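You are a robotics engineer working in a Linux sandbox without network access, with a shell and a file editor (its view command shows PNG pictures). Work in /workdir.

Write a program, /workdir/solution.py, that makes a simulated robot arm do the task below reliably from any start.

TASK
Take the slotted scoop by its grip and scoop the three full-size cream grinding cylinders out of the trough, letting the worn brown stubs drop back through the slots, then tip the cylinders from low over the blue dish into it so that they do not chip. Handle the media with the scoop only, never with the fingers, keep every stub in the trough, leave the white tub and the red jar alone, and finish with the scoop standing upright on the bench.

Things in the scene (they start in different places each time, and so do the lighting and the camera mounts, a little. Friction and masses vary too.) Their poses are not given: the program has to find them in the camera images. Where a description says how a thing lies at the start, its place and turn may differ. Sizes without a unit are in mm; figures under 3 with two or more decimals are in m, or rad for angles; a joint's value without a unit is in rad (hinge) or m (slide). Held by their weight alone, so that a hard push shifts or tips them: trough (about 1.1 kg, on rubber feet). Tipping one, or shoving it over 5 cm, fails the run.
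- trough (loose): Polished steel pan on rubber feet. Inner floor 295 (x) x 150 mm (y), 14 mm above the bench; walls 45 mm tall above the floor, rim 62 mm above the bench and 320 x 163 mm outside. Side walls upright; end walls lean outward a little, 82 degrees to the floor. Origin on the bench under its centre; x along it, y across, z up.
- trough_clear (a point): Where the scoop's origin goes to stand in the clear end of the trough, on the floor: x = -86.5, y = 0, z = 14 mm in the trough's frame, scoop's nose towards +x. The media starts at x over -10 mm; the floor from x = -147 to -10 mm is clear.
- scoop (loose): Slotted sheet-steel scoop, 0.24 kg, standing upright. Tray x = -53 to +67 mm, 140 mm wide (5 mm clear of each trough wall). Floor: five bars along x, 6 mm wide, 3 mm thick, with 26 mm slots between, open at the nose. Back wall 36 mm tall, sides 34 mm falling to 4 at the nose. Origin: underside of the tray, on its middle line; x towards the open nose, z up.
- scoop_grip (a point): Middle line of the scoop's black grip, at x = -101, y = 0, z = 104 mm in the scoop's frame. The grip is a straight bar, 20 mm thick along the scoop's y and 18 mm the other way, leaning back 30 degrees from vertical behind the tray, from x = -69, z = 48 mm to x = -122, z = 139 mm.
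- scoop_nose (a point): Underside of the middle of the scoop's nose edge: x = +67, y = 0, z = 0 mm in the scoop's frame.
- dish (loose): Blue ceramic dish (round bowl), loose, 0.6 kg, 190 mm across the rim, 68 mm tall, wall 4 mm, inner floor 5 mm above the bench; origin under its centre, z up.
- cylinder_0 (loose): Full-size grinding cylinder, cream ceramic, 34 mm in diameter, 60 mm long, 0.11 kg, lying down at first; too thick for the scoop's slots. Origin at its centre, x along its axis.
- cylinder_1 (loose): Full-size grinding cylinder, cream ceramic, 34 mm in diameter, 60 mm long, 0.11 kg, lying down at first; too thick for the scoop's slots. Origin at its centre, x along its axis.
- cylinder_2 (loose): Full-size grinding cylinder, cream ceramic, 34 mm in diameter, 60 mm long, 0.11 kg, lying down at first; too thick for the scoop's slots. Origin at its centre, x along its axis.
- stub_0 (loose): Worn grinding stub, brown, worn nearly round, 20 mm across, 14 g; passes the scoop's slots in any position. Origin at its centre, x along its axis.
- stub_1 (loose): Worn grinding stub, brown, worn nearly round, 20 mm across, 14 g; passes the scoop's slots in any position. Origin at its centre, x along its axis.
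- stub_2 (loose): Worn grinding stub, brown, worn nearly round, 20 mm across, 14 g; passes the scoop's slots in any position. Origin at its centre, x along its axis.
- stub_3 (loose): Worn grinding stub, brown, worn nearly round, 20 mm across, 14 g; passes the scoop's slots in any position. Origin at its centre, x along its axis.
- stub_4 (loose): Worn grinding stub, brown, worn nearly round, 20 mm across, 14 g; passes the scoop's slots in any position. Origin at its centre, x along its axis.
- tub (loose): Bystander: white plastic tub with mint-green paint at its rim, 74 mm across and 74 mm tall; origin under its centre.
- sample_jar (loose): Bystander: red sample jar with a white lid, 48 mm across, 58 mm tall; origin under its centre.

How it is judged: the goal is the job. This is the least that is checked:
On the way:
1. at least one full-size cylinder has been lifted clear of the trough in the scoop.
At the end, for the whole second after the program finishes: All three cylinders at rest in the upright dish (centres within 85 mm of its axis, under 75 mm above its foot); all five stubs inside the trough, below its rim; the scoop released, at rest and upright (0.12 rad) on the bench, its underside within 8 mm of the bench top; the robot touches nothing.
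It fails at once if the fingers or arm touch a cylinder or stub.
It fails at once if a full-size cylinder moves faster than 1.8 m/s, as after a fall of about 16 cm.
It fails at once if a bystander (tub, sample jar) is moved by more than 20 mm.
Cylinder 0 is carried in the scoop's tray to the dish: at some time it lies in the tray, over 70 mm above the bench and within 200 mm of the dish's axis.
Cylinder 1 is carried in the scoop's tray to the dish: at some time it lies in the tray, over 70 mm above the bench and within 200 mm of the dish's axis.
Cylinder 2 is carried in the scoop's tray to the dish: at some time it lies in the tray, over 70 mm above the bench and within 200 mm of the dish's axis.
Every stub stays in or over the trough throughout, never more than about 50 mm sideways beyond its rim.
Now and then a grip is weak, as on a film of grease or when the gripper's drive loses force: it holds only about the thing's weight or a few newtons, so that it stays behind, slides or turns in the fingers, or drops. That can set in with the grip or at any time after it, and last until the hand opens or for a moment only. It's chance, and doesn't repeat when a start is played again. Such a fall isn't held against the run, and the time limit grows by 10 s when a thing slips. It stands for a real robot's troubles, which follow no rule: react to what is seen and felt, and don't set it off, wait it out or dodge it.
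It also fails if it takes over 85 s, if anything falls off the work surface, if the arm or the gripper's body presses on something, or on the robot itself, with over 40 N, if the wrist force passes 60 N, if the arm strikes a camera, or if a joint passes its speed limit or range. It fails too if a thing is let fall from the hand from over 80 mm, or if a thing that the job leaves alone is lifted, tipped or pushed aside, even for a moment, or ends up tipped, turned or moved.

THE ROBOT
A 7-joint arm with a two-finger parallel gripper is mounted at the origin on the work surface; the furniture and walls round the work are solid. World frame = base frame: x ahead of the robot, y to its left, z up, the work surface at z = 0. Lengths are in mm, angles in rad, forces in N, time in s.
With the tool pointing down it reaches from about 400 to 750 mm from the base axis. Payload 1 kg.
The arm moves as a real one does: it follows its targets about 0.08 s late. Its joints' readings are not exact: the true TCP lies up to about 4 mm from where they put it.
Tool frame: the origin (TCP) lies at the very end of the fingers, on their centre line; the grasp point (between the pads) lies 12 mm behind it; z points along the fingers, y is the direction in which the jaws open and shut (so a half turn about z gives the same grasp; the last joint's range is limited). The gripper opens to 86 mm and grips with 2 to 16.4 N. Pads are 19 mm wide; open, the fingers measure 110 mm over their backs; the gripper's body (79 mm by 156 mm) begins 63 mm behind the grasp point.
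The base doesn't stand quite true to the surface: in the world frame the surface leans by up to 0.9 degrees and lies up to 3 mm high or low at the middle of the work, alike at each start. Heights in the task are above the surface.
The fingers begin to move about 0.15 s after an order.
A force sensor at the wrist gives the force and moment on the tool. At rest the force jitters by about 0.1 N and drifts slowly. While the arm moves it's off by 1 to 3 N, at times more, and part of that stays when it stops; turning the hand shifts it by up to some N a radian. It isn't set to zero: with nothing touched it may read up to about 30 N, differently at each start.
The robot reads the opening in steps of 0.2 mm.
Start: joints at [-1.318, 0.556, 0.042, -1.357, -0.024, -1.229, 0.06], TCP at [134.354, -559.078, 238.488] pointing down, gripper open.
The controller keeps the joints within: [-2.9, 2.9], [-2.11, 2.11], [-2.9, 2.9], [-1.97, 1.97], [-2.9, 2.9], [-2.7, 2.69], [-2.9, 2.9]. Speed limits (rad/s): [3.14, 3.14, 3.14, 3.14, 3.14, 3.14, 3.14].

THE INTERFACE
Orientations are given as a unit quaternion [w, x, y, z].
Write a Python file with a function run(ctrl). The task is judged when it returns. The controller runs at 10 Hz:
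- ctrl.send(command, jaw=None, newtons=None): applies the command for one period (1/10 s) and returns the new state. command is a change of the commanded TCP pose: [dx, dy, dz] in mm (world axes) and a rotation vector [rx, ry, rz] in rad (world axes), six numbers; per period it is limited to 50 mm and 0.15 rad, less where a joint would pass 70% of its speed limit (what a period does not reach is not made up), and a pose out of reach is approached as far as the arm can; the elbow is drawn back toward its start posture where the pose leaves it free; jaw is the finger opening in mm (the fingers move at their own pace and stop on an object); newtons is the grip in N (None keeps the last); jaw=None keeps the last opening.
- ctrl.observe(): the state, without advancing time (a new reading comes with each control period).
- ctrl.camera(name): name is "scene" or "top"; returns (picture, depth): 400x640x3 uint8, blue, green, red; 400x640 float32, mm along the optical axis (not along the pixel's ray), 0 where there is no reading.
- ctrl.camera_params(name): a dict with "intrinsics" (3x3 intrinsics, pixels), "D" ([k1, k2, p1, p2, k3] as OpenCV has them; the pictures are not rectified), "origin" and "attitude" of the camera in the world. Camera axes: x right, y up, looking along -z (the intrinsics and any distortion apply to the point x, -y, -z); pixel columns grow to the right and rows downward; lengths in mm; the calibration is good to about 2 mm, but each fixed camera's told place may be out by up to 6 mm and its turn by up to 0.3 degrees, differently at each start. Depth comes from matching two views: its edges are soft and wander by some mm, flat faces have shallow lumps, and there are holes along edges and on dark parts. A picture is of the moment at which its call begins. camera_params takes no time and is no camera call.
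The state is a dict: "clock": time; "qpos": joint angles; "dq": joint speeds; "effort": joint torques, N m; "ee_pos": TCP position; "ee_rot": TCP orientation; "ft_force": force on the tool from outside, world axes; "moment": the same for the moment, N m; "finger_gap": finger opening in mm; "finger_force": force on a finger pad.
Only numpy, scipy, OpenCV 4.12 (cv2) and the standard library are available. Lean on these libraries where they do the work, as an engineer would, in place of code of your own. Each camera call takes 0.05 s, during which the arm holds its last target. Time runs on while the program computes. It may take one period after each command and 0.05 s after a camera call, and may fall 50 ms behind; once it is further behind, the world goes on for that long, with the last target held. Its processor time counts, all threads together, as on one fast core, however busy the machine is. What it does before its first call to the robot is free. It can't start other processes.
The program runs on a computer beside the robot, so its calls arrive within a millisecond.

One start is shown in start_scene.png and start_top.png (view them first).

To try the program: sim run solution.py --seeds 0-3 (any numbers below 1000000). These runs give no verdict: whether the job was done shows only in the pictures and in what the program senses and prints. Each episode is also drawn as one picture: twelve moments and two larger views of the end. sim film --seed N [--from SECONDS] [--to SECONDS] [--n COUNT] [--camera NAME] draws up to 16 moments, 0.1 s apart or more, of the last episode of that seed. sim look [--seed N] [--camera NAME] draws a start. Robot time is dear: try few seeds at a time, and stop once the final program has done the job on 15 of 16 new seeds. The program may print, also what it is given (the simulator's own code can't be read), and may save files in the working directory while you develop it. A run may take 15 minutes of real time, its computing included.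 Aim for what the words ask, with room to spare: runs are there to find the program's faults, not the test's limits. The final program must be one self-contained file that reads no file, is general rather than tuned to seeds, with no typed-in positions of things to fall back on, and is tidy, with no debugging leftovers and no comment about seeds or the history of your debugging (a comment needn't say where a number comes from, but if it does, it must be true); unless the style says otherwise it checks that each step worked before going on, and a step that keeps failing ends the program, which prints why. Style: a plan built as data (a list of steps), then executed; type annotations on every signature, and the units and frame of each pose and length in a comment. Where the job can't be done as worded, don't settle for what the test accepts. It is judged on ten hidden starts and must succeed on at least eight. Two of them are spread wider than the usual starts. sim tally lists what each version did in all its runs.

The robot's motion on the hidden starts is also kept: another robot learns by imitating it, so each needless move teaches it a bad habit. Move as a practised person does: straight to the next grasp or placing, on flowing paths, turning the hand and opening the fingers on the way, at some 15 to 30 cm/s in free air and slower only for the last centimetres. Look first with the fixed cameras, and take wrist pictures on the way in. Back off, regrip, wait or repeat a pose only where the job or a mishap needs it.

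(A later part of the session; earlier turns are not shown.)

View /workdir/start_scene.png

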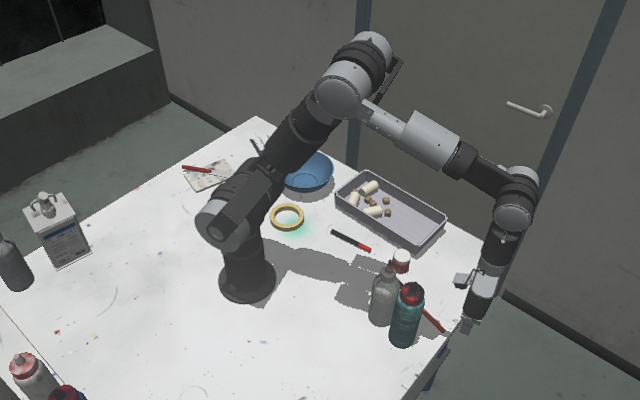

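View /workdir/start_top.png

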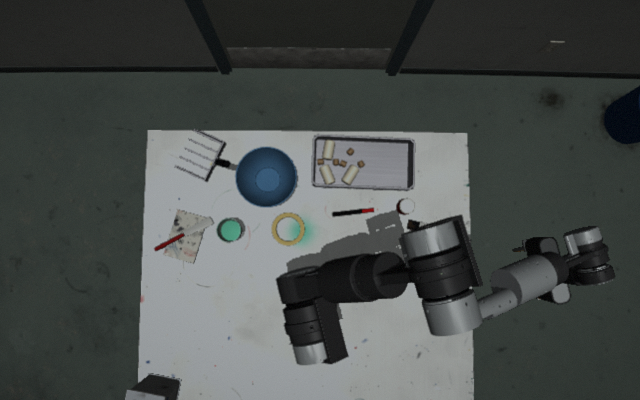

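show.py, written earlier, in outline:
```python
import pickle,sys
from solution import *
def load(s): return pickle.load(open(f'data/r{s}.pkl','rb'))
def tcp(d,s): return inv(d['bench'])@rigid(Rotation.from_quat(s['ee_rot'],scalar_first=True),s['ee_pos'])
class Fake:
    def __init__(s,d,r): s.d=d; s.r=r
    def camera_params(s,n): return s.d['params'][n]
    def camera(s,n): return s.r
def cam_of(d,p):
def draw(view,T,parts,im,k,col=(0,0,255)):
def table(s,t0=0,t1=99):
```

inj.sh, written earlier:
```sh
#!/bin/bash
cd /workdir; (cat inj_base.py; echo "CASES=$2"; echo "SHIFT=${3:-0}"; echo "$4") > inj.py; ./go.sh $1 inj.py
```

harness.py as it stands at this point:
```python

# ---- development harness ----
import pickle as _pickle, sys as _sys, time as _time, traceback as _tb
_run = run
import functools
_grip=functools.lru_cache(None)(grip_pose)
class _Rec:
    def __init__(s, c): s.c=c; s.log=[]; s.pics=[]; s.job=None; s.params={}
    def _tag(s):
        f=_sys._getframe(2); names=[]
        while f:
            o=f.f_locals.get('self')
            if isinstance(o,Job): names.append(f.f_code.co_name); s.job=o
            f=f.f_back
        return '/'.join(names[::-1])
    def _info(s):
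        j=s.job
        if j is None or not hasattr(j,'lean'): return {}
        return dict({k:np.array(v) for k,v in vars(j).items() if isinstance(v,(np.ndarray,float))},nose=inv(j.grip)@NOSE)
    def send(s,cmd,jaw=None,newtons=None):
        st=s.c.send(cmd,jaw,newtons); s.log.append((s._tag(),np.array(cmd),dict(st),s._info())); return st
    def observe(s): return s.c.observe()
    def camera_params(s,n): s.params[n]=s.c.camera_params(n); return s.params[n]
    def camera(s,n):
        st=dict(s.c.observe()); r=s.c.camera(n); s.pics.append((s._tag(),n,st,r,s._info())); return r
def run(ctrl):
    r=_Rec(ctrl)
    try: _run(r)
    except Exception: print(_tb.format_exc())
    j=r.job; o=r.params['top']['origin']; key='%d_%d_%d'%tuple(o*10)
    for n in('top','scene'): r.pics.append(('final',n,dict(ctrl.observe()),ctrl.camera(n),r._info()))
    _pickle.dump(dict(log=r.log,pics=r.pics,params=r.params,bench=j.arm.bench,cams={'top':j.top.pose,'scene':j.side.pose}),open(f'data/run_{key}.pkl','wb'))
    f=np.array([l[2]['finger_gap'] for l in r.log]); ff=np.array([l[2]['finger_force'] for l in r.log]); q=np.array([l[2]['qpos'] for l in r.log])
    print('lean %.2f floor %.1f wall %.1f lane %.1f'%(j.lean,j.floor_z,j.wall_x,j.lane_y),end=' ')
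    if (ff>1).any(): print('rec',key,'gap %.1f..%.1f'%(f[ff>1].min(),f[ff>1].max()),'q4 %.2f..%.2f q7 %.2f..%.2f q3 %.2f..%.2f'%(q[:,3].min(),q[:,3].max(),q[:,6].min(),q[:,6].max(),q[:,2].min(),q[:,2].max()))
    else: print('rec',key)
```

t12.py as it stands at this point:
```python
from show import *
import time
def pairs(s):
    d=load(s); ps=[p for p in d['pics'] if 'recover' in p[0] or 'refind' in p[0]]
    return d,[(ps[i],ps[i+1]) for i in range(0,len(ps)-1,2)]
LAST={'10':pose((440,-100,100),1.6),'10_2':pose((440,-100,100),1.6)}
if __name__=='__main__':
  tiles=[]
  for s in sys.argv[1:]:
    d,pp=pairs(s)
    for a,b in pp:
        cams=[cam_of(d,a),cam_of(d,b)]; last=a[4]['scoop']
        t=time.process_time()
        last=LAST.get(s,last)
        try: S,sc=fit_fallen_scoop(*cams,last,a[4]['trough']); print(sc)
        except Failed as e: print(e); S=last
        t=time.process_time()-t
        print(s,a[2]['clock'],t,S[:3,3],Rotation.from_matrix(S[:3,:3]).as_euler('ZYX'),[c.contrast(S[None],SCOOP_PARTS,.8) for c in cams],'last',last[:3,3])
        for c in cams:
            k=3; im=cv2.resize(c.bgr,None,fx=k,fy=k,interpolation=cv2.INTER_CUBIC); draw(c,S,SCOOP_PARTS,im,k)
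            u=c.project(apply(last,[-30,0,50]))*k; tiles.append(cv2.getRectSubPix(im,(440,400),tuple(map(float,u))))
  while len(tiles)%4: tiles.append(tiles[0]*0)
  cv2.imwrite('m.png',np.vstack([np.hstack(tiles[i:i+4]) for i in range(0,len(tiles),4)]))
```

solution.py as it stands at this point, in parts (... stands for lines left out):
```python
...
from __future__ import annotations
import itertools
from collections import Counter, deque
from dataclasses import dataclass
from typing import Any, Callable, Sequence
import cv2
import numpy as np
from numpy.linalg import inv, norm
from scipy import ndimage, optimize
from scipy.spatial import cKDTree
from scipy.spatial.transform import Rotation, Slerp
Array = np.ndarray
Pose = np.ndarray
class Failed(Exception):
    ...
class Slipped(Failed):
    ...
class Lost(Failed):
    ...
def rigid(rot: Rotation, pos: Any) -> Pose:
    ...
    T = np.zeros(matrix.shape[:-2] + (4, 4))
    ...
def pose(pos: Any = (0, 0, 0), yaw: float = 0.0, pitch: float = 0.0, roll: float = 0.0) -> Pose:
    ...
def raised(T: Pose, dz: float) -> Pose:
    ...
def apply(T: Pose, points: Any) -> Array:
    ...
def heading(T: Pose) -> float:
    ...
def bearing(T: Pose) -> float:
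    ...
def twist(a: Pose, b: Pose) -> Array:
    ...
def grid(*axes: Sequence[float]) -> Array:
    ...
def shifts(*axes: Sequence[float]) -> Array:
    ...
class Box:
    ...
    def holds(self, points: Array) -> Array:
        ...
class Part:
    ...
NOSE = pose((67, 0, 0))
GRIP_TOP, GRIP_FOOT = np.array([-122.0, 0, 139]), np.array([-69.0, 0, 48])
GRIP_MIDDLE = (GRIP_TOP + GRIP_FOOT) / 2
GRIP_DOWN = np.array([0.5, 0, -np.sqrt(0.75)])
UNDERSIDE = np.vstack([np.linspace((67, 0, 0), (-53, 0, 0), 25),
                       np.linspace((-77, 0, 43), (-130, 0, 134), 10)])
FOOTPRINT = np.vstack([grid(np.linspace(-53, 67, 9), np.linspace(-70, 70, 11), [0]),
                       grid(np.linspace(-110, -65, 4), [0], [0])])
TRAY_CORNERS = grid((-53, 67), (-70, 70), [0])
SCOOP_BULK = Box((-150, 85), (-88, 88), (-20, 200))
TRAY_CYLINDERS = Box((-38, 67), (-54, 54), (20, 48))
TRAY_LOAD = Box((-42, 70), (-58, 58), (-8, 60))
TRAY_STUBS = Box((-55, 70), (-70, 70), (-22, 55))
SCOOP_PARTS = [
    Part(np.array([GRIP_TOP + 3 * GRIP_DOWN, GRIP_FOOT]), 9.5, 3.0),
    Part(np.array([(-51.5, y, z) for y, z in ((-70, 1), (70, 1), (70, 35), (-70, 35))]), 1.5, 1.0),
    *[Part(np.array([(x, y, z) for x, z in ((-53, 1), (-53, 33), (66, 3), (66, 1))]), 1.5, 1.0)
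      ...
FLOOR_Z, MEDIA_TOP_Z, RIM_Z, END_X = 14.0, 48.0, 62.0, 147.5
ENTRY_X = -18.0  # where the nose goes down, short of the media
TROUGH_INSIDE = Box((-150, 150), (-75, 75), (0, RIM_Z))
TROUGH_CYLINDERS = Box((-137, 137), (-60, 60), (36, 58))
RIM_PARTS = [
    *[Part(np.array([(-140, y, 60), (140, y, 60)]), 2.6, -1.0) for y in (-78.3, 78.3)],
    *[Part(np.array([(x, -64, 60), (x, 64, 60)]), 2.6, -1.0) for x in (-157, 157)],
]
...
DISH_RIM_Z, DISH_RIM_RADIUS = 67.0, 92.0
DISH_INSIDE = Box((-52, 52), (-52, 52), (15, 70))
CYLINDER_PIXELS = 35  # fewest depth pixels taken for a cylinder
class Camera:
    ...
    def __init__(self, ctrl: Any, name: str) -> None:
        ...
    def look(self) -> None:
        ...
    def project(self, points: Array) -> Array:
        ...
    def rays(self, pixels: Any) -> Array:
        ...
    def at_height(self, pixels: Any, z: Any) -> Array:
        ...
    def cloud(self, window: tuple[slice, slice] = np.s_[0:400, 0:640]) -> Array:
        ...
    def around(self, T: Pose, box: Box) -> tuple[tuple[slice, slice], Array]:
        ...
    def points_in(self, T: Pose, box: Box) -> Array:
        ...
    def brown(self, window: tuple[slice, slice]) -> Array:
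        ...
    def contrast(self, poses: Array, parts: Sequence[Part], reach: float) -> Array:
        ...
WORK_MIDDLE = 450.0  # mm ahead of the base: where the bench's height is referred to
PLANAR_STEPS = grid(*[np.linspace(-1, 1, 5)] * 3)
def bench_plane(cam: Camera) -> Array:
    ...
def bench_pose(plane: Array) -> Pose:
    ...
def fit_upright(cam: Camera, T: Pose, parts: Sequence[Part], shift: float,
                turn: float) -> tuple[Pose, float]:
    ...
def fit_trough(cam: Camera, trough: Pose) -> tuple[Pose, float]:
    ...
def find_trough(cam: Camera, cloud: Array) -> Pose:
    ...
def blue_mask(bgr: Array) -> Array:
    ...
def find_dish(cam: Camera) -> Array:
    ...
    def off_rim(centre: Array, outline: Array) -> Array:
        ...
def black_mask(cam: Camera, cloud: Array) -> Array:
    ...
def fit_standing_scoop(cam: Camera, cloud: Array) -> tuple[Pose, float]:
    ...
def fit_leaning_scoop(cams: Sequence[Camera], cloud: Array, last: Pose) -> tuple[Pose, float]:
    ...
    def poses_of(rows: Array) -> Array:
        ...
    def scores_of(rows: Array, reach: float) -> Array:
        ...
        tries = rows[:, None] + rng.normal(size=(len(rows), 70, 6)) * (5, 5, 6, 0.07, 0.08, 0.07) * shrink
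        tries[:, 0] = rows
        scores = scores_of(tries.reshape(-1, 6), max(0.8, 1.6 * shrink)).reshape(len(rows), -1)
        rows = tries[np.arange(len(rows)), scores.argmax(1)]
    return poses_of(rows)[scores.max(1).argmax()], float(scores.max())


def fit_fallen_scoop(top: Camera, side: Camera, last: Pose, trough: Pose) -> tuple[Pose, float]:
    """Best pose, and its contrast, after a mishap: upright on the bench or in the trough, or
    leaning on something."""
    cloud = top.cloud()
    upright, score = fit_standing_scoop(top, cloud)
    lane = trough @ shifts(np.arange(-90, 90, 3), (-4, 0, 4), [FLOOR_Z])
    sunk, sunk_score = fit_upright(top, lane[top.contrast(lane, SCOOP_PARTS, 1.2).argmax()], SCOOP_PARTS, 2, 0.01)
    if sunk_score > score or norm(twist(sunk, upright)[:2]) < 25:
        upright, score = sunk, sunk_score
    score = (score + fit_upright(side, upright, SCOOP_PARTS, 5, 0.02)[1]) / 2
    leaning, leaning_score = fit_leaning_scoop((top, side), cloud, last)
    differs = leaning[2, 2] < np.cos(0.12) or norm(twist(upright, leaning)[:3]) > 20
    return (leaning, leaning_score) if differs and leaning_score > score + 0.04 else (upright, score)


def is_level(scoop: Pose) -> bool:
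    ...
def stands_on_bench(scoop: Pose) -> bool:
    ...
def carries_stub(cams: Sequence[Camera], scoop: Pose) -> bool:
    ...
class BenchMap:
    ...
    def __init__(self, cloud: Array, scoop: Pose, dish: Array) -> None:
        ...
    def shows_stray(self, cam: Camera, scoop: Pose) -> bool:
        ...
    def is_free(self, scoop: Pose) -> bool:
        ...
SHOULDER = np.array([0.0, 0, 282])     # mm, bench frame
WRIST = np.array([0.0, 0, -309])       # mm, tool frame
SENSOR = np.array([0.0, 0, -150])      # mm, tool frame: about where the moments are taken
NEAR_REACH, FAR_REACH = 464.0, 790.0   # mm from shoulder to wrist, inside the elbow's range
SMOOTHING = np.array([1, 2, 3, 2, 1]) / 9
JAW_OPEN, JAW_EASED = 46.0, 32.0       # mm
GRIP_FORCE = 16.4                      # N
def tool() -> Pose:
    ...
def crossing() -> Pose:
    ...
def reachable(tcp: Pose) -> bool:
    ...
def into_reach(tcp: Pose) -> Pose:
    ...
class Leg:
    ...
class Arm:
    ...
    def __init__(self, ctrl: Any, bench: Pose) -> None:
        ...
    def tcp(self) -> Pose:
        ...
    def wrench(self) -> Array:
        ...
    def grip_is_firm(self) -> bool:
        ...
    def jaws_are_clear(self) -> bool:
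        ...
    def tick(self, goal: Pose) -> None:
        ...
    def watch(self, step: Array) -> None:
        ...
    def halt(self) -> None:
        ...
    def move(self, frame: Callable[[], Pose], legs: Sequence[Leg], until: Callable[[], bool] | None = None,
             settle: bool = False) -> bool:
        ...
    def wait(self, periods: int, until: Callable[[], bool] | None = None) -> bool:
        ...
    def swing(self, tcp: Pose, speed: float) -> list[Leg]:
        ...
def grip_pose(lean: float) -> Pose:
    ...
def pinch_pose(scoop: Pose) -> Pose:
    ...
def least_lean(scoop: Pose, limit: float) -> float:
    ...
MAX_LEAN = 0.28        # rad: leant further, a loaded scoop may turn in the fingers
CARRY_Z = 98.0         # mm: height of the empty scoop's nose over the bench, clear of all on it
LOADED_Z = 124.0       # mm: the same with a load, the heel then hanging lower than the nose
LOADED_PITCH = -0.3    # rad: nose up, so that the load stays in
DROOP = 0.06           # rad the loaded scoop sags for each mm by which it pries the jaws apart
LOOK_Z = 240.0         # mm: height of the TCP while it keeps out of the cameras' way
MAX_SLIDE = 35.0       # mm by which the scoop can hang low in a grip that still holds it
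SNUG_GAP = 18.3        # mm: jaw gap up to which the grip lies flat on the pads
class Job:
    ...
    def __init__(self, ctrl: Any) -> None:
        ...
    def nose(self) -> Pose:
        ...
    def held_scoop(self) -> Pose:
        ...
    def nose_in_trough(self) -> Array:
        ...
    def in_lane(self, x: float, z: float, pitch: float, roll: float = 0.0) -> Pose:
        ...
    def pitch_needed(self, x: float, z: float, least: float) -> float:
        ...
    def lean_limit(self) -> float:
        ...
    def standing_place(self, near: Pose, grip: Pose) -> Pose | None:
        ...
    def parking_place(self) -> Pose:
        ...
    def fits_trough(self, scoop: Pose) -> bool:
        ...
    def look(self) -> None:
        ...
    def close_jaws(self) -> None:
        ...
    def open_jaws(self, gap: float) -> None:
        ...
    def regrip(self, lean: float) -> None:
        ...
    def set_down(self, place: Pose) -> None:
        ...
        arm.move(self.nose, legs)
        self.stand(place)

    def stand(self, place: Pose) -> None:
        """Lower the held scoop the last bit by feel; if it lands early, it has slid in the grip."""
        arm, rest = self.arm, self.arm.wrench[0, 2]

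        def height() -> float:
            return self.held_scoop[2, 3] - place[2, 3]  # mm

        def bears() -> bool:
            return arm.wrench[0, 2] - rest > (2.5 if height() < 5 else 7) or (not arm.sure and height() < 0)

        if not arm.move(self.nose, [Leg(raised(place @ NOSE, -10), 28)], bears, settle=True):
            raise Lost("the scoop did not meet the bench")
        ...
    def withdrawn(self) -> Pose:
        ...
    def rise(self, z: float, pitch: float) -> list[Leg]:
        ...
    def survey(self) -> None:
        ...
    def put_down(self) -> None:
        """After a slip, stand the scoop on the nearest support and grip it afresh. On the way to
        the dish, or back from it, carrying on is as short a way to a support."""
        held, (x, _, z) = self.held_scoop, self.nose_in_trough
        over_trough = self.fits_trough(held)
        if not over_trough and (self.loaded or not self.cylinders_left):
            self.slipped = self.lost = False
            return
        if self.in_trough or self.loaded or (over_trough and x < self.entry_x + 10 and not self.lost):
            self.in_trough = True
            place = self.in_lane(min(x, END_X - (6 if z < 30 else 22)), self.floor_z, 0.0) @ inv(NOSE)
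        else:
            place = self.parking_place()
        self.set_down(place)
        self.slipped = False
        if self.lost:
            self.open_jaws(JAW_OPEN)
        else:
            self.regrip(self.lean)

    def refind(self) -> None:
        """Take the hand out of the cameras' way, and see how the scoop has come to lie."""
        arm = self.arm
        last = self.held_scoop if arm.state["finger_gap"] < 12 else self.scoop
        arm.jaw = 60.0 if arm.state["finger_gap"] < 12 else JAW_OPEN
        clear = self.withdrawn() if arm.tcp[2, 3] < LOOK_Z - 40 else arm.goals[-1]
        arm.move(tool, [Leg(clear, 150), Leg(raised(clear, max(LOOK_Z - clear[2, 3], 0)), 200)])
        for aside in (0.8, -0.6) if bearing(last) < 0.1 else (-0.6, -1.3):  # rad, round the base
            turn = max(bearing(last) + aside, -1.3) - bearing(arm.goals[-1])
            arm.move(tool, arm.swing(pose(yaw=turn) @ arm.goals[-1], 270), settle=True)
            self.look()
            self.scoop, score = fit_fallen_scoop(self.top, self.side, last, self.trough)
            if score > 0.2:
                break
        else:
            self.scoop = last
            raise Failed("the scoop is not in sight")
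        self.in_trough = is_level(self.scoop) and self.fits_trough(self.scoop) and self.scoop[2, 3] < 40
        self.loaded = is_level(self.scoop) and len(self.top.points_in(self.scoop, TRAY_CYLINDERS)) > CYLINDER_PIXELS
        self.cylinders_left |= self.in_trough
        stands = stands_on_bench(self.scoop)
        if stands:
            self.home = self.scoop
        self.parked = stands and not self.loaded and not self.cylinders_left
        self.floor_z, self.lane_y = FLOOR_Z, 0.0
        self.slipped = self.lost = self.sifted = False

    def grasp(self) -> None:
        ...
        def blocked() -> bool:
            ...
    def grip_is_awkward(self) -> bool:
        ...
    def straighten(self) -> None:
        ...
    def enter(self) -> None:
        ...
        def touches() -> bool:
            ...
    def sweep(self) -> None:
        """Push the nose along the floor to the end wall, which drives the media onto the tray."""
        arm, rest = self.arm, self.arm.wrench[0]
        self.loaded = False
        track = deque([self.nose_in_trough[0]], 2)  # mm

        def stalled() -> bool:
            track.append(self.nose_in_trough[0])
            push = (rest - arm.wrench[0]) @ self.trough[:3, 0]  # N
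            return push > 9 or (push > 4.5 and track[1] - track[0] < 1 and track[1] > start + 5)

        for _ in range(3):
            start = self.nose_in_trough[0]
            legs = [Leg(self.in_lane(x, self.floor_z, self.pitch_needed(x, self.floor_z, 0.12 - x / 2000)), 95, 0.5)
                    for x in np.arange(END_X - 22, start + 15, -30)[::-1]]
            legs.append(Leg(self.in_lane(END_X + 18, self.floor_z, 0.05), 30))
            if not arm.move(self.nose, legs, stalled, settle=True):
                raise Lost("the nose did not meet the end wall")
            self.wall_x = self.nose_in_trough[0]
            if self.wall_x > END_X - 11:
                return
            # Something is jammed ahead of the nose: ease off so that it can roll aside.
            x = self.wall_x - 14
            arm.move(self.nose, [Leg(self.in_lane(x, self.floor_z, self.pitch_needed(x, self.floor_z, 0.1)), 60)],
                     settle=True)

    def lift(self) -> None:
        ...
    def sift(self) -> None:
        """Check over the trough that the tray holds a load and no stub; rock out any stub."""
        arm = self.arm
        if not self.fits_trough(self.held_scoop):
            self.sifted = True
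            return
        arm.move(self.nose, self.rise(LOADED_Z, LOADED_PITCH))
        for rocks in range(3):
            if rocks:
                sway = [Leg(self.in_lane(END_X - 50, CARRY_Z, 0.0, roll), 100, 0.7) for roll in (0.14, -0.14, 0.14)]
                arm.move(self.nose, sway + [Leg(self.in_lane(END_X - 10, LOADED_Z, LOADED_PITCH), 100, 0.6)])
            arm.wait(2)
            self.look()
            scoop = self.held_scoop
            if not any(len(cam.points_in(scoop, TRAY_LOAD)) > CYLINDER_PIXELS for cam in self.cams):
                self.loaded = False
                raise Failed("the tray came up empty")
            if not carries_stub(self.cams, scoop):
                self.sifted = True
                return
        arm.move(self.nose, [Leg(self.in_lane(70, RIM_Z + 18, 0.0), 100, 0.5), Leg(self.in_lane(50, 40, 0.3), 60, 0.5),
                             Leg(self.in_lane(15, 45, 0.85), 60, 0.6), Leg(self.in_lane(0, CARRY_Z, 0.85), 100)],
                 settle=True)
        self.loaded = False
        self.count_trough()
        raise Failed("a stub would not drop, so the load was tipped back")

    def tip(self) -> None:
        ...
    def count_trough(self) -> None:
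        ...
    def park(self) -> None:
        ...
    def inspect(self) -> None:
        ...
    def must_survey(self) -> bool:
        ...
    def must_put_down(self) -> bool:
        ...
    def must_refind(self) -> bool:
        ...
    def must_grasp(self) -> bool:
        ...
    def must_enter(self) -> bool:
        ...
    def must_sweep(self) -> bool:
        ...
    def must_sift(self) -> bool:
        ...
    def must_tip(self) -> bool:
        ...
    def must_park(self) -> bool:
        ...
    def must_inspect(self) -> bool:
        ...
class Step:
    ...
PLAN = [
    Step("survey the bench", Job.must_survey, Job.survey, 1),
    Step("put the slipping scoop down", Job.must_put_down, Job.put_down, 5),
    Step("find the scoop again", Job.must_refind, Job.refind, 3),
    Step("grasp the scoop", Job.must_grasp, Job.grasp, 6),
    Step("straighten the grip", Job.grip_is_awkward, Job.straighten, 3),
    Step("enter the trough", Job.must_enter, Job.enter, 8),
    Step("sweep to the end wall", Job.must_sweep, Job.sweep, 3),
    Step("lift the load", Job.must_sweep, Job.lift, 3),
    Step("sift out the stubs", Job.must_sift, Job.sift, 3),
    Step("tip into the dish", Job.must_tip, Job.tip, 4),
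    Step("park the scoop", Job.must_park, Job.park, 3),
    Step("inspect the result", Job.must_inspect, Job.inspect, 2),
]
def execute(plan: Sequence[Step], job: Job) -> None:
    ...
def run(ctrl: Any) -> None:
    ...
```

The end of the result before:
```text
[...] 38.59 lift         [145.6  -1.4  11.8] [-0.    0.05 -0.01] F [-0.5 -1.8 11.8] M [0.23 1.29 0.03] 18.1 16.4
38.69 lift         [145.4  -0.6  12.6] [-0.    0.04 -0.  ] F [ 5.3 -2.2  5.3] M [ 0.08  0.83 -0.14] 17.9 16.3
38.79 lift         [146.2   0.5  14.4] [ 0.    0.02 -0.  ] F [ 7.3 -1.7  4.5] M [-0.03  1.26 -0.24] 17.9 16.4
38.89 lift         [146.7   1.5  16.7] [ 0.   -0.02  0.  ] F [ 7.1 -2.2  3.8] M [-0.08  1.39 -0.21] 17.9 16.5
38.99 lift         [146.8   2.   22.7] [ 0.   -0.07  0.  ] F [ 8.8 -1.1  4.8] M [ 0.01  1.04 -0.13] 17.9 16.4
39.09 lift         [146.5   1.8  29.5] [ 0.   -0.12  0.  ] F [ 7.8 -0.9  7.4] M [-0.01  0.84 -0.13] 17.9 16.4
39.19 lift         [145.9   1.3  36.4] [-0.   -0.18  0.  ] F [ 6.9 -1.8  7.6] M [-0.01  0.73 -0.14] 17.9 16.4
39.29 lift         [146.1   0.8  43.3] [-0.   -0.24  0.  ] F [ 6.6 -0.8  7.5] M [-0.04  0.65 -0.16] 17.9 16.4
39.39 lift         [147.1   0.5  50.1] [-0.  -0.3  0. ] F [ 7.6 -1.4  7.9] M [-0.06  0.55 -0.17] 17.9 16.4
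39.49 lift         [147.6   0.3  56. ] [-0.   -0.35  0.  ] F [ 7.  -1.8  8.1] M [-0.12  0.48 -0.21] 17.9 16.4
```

```bash
cd /workdir && ./inj.sh 8 "[]" -9 "
_cs=carries_stub; _n=[0]
def carries_stub(c,s):
    _n[0]+=1
    return _n[0]<=3 or _cs(c,s)
"; grep picture out.txt; python3 -c "
from show import *
sheet([8],cols=5,only=['sift','tip','final'])"; ./inj.sh 12 "[('tip',7,3,'drop')]" 0; grep picture out.txt
```

View /workdir/m.png

```text
seed 8: stopped at 85.00 s: out of time (85.0 s, 2.2 s of it while the program computed)
  peaks : {'wrist_N': 33.36, 'joint_speed': 0.51}
    25.1 s, sift out the stubs: a stub would not drop, so the load was tipped back
    28.9 s, sweep to the end wall: the hand or the scoop struck something
    50.8 s, tip into the dish: a cylinder is still in the trough
    54.2 s, enter the trough: the scoop caught on the trough's rim
    69.5 s, inspect the result: a cylinder is still in the tray
    78.7 s, park the scoop: the hand or the scoop struck something
    79.3 s, put the slipping scoop down: the hand or the scoop struck something
    80.6 s, find the scoop again: the hand or the scoop struck something
1 run
seed 8 drawn, picture: /workdir/pics/film_37_8.png
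seed 12: ran (26.97 s, 0.37 s of it while the program computed)
  peaks : {'wrist_N': 8.63, 'joint_speed': 0.34}
    INJECT ('tip', 7, 3, 'drop') at 15.3
    15.5 s, tip into the dish: the grip gave way
    Done: the load is in the dish and the scoop stands on the bench.
    lean 0.22 floor 15.0 wall 148.7 lane 0.0 rec 2017_188_14200 gap 17.9..26.1 q4 -1.93..-1.04 q7 -0.73..0.80 q3 0.01..0.40
1 run
seed 12 drawn, picture: /workdir/pics/film_38_12.png
```

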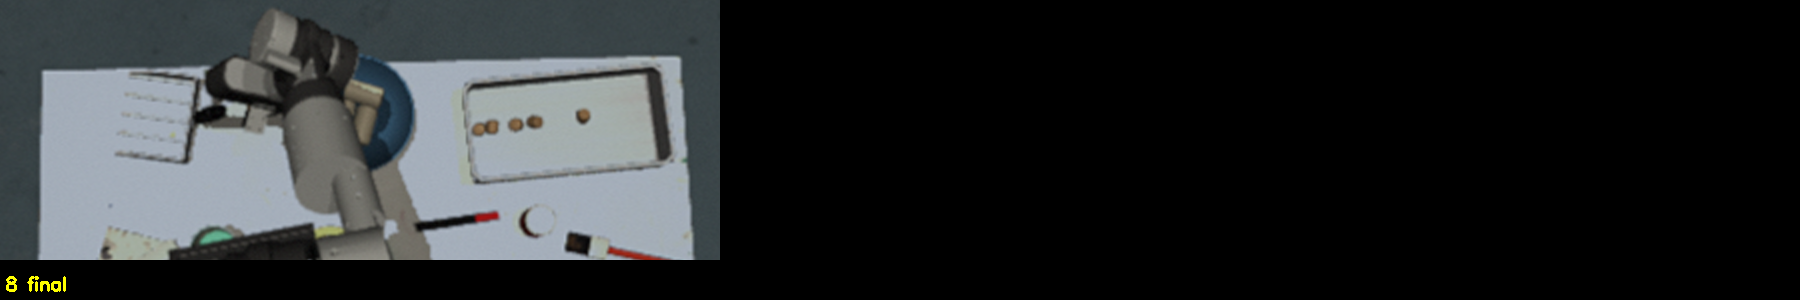

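```bash
cd /workdir && sim film --seed 8 --from 20.5 --to 35.5 --n 16 --camera top; sim film --seed 8 --from 40 --to 85 --n 16 --camera top
```

View /workdir/pics/film_37_8.png

View /workdir/pics/film_38_12.png

```text
picture: /workdir/pics/part_8_8.png
picture: /workdir/pics/part_9_8.png
```

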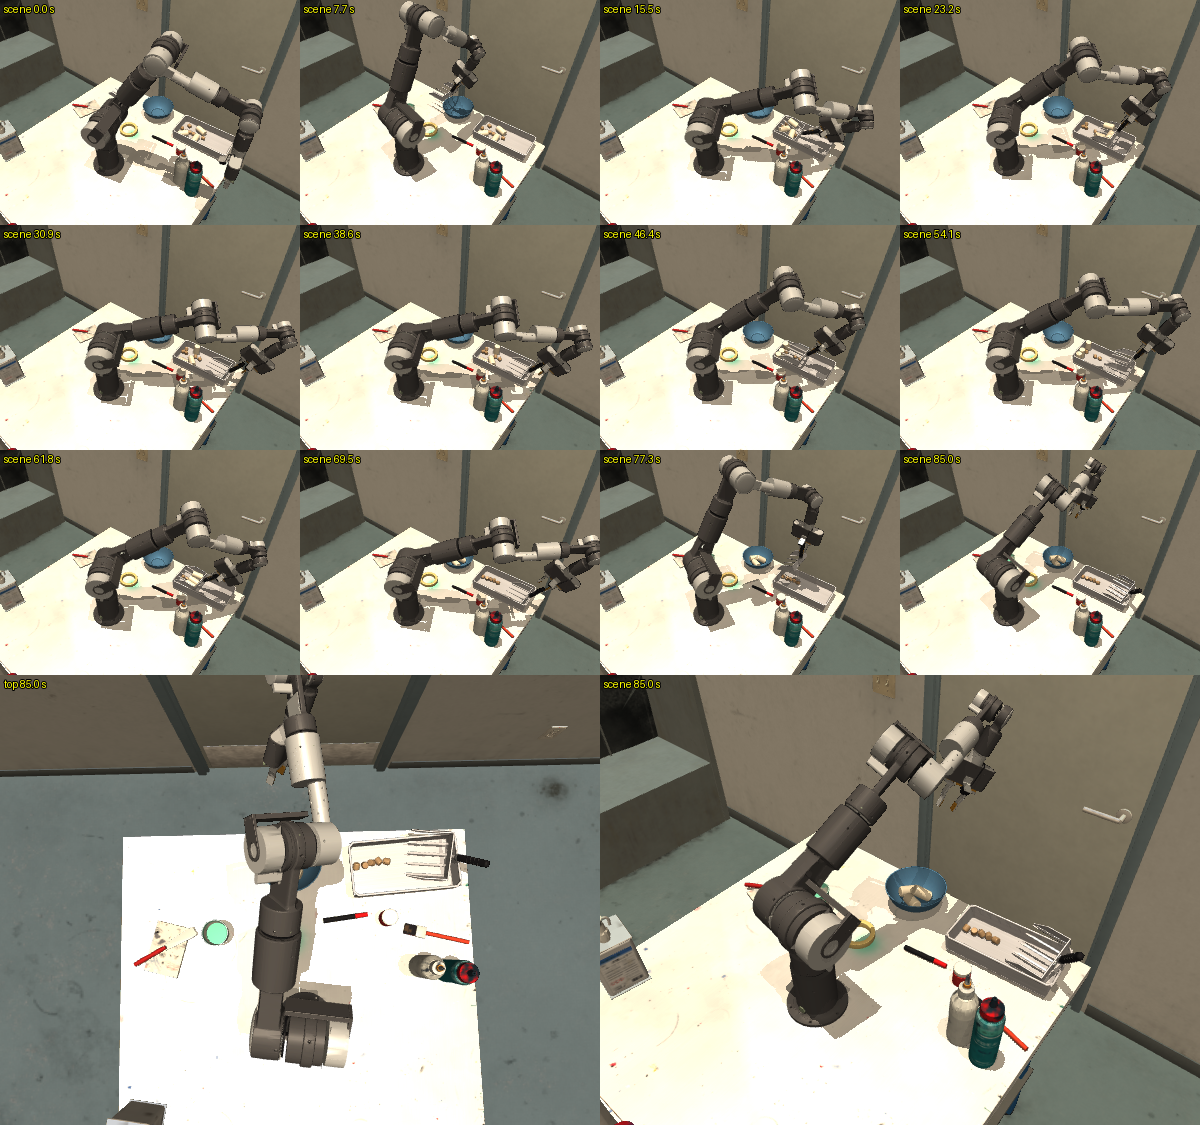

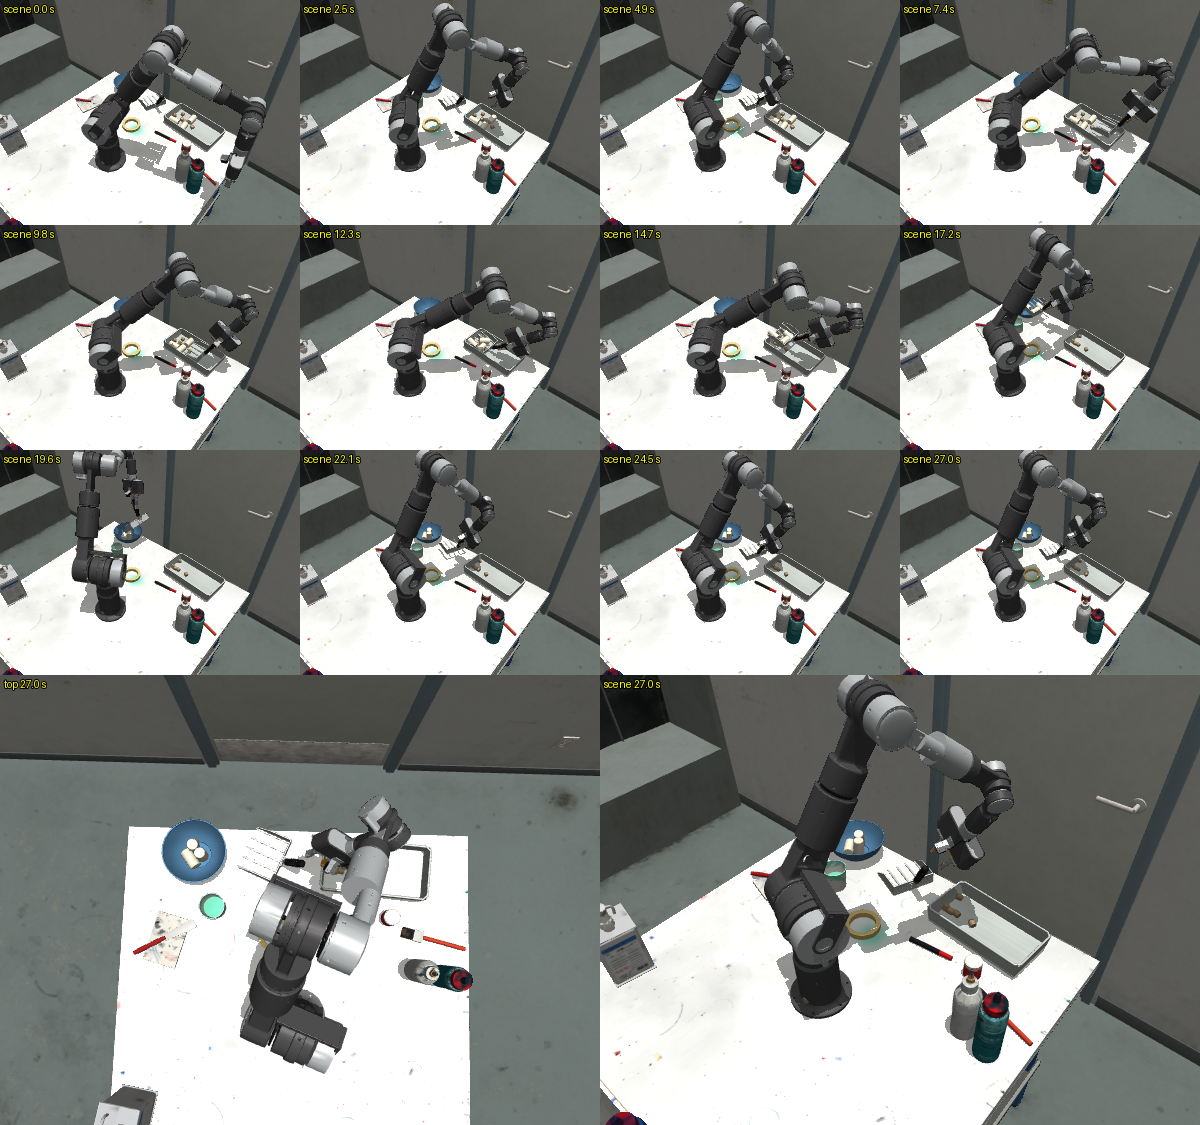

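```bash
cd /workdir && sim film --seed 8 --from 23.5 --to 31 --n 16 --camera scene; python3 -c "
import cv2
a=cv2.imread('pics/part_10_8.png'); print(a.shape)
import numpy as np
t=[cv2.resize(a[r*225+60:r*225+200,c*300+150:c*300+300],None,fx=2.6,fy=2.6,interpolation=cv2.INTER_CUBIC) for r in range(4) for c in range(4)]
cv2.imwrite('m.png',np.vstack([np.hstack(t[i:i+4]) for i in range(0,16,4)]))"
```

View /workdir/m.png

```text
picture: /workdir/pics/part_10_8.png
(900, 1200, 3)
```

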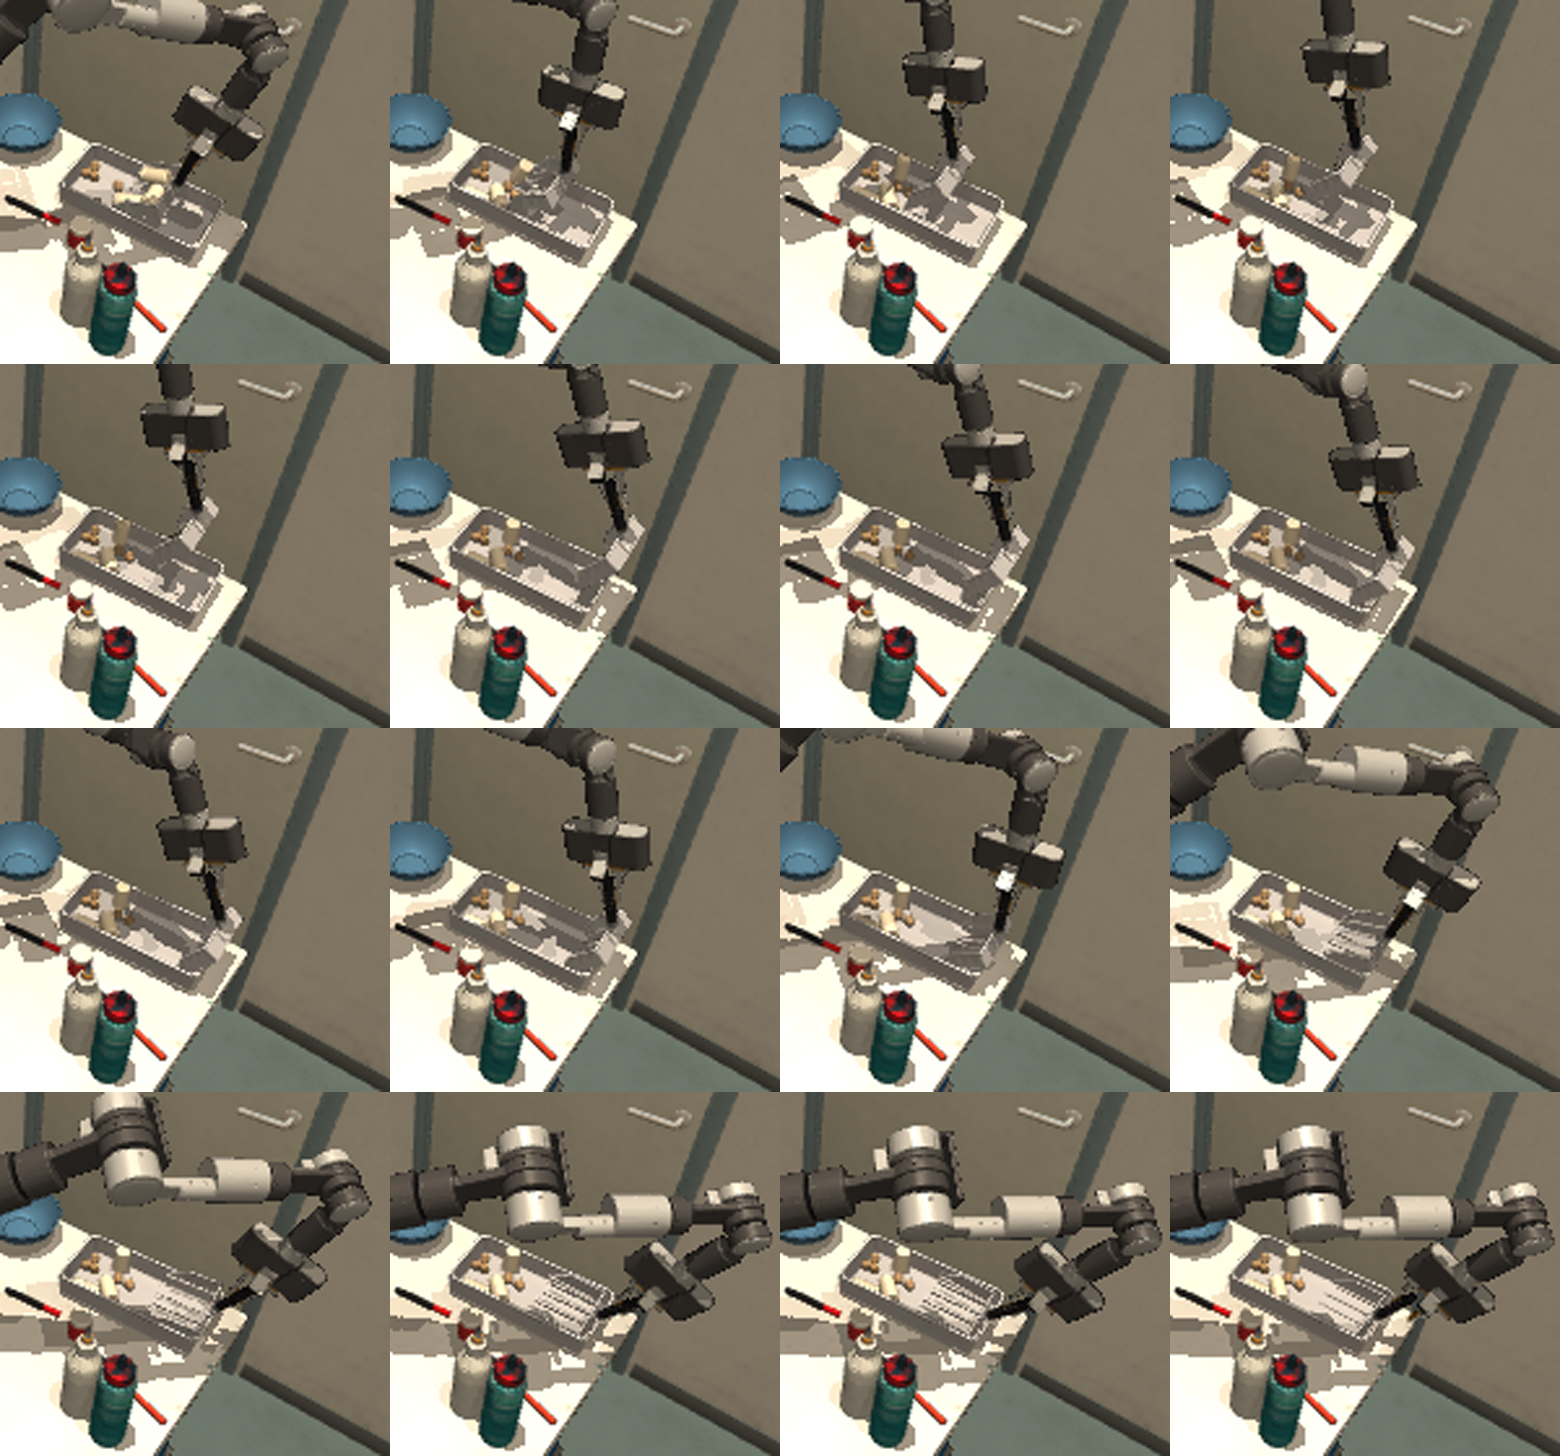

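```bash
cd /workdir && python3 - <<'E'
s=open('solution.py').read()
def rep(a,b,n=1):
    global s
    assert s.count(a)==n,(s.count(a),a)
    s=s.replace(a,b)
rep('''def fit_fallen_scoop(top: Camera, side: Camera, last: Pose, trough: Pose) -> tuple[Pose, float]:''','''def fit_fallen_scoop(top: Camera, side: Camera, last: Pose, trough: Pose,
                     dish: Array) -> tuple[Pose, float]:''')
rep('''    if sunk_score > score or norm(twist(sunk, upright)[:2]) < 25:
''','''    off_bench = (TROUGH_INSIDE.holds(apply(inv(trough) @ upright, (0, 0, FLOOR_Z)))
                 or norm(upright[:3, 3] - dish) < DISH_RIM_RADIUS)
    if off_bench or sunk_score > score:
''')
rep("last, self.trough)","last, self.trough, self.dish)")
rep('''            place = self.in_lane(min(x, END_X - (6 if z < 30 else 22)), self.floor_z, 0.0) @ inv(NOSE)
''','''            x = min(x, END_X - (6 if z < 30 else 22))
            place = self.in_lane(x, self.floor_z, self.pitch_needed(x, self.floor_z, 0.0)) @ inv(NOSE)
''')
rep('''            legs = [Leg(self.in_lane(x, self.floor_z, self.pitch_needed(x, self.floor_z, 0.12 - x / 2000)), 95, 0.5)
                    for x in np.arange(END_X - 22, start + 15, -30)[::-1]]
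''','''            legs = []
            for x in np.arange(END_X - 22, start + 15, -30)[::-1]:
                pitch = self.pitch_needed(max(x - 30, start), self.floor_z, 0.12 - x / 2000)
                legs.append(Leg(self.in_lane(x, self.floor_z, pitch), 95, 0.5))
''')
rep('''        self.loaded = False
        self.count_trough()
        raise Failed("a stub would''','''        self.loaded, self.entry_x = False, ENTRY_X
        raise Failed("a stub would''')
rep('''        def height() -> float:
            return self.held_scoop[2, 3] - place[2, 3]  # mm
''','''        def height() -> float:
            return self.held_scoop[2, 3] - place[2, 3]  # mm
''')
open('solution.py','w').write(s)
t=open('harness.py').read()
t=t.replace("        st=s.c.send(cmd,jaw,newtons);","        if s.c.observe()['clock']>82: raise TimeoutError\n        st=s.c.send(cmd,jaw,newtons);")
open('harness.py','w').write(t)
E
sed -i "s/a\[4\]\['trough'\])/a[4]['trough'],a[4]['dish'])/" t12.py
./inj.sh 8 "[]" -12 "
_cs=carries_stub; _n=[0]
def carries_stub(c,s):
    _n[0]+=1
    return _n[0]<=3 or _cs(c,s)
_ct=Job.count_trough; _m=[0]
def _count(self):
    _ct(self); _m[0]+=1
    if _m[0]==1: self.cylinders_left=True; self.entry_x=-80.0
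Job.count_trough=_count
"; grep picture out.txt; python3 -c "
from show import *
sheet([8],cols=6,only=['sift','tip','final'])"
```

View /workdir/m.png

```text
seed 8: ran (68.43 s, 0.53 s of it while the program computed)
  peaks : {'wrist_N': 8.43, 'joint_speed': 0.35}
    10.8 s, enter the trough: the scoop caught on the trough's rim
    26.1 s, sift out the stubs: a stub would not drop, so the load was tipped back
    37.7 s, tip into the dish: a cylinder is still in the trough
    48.2 s, sift out the stubs: the tray came up empty
    Done: the load is in the dish and the scoop stands on the bench.
    lean 0.02 floor 15.5 wall 150.2 lane 4.5 rec 1960_329_14089 gap 17.9..19.1 q4 -1.93..-0.63 q7 -0.82..0.31 q3 -0.12..0.46
1 run
seed 8 drawn, picture: /workdir/pics/film_39_8.png
```

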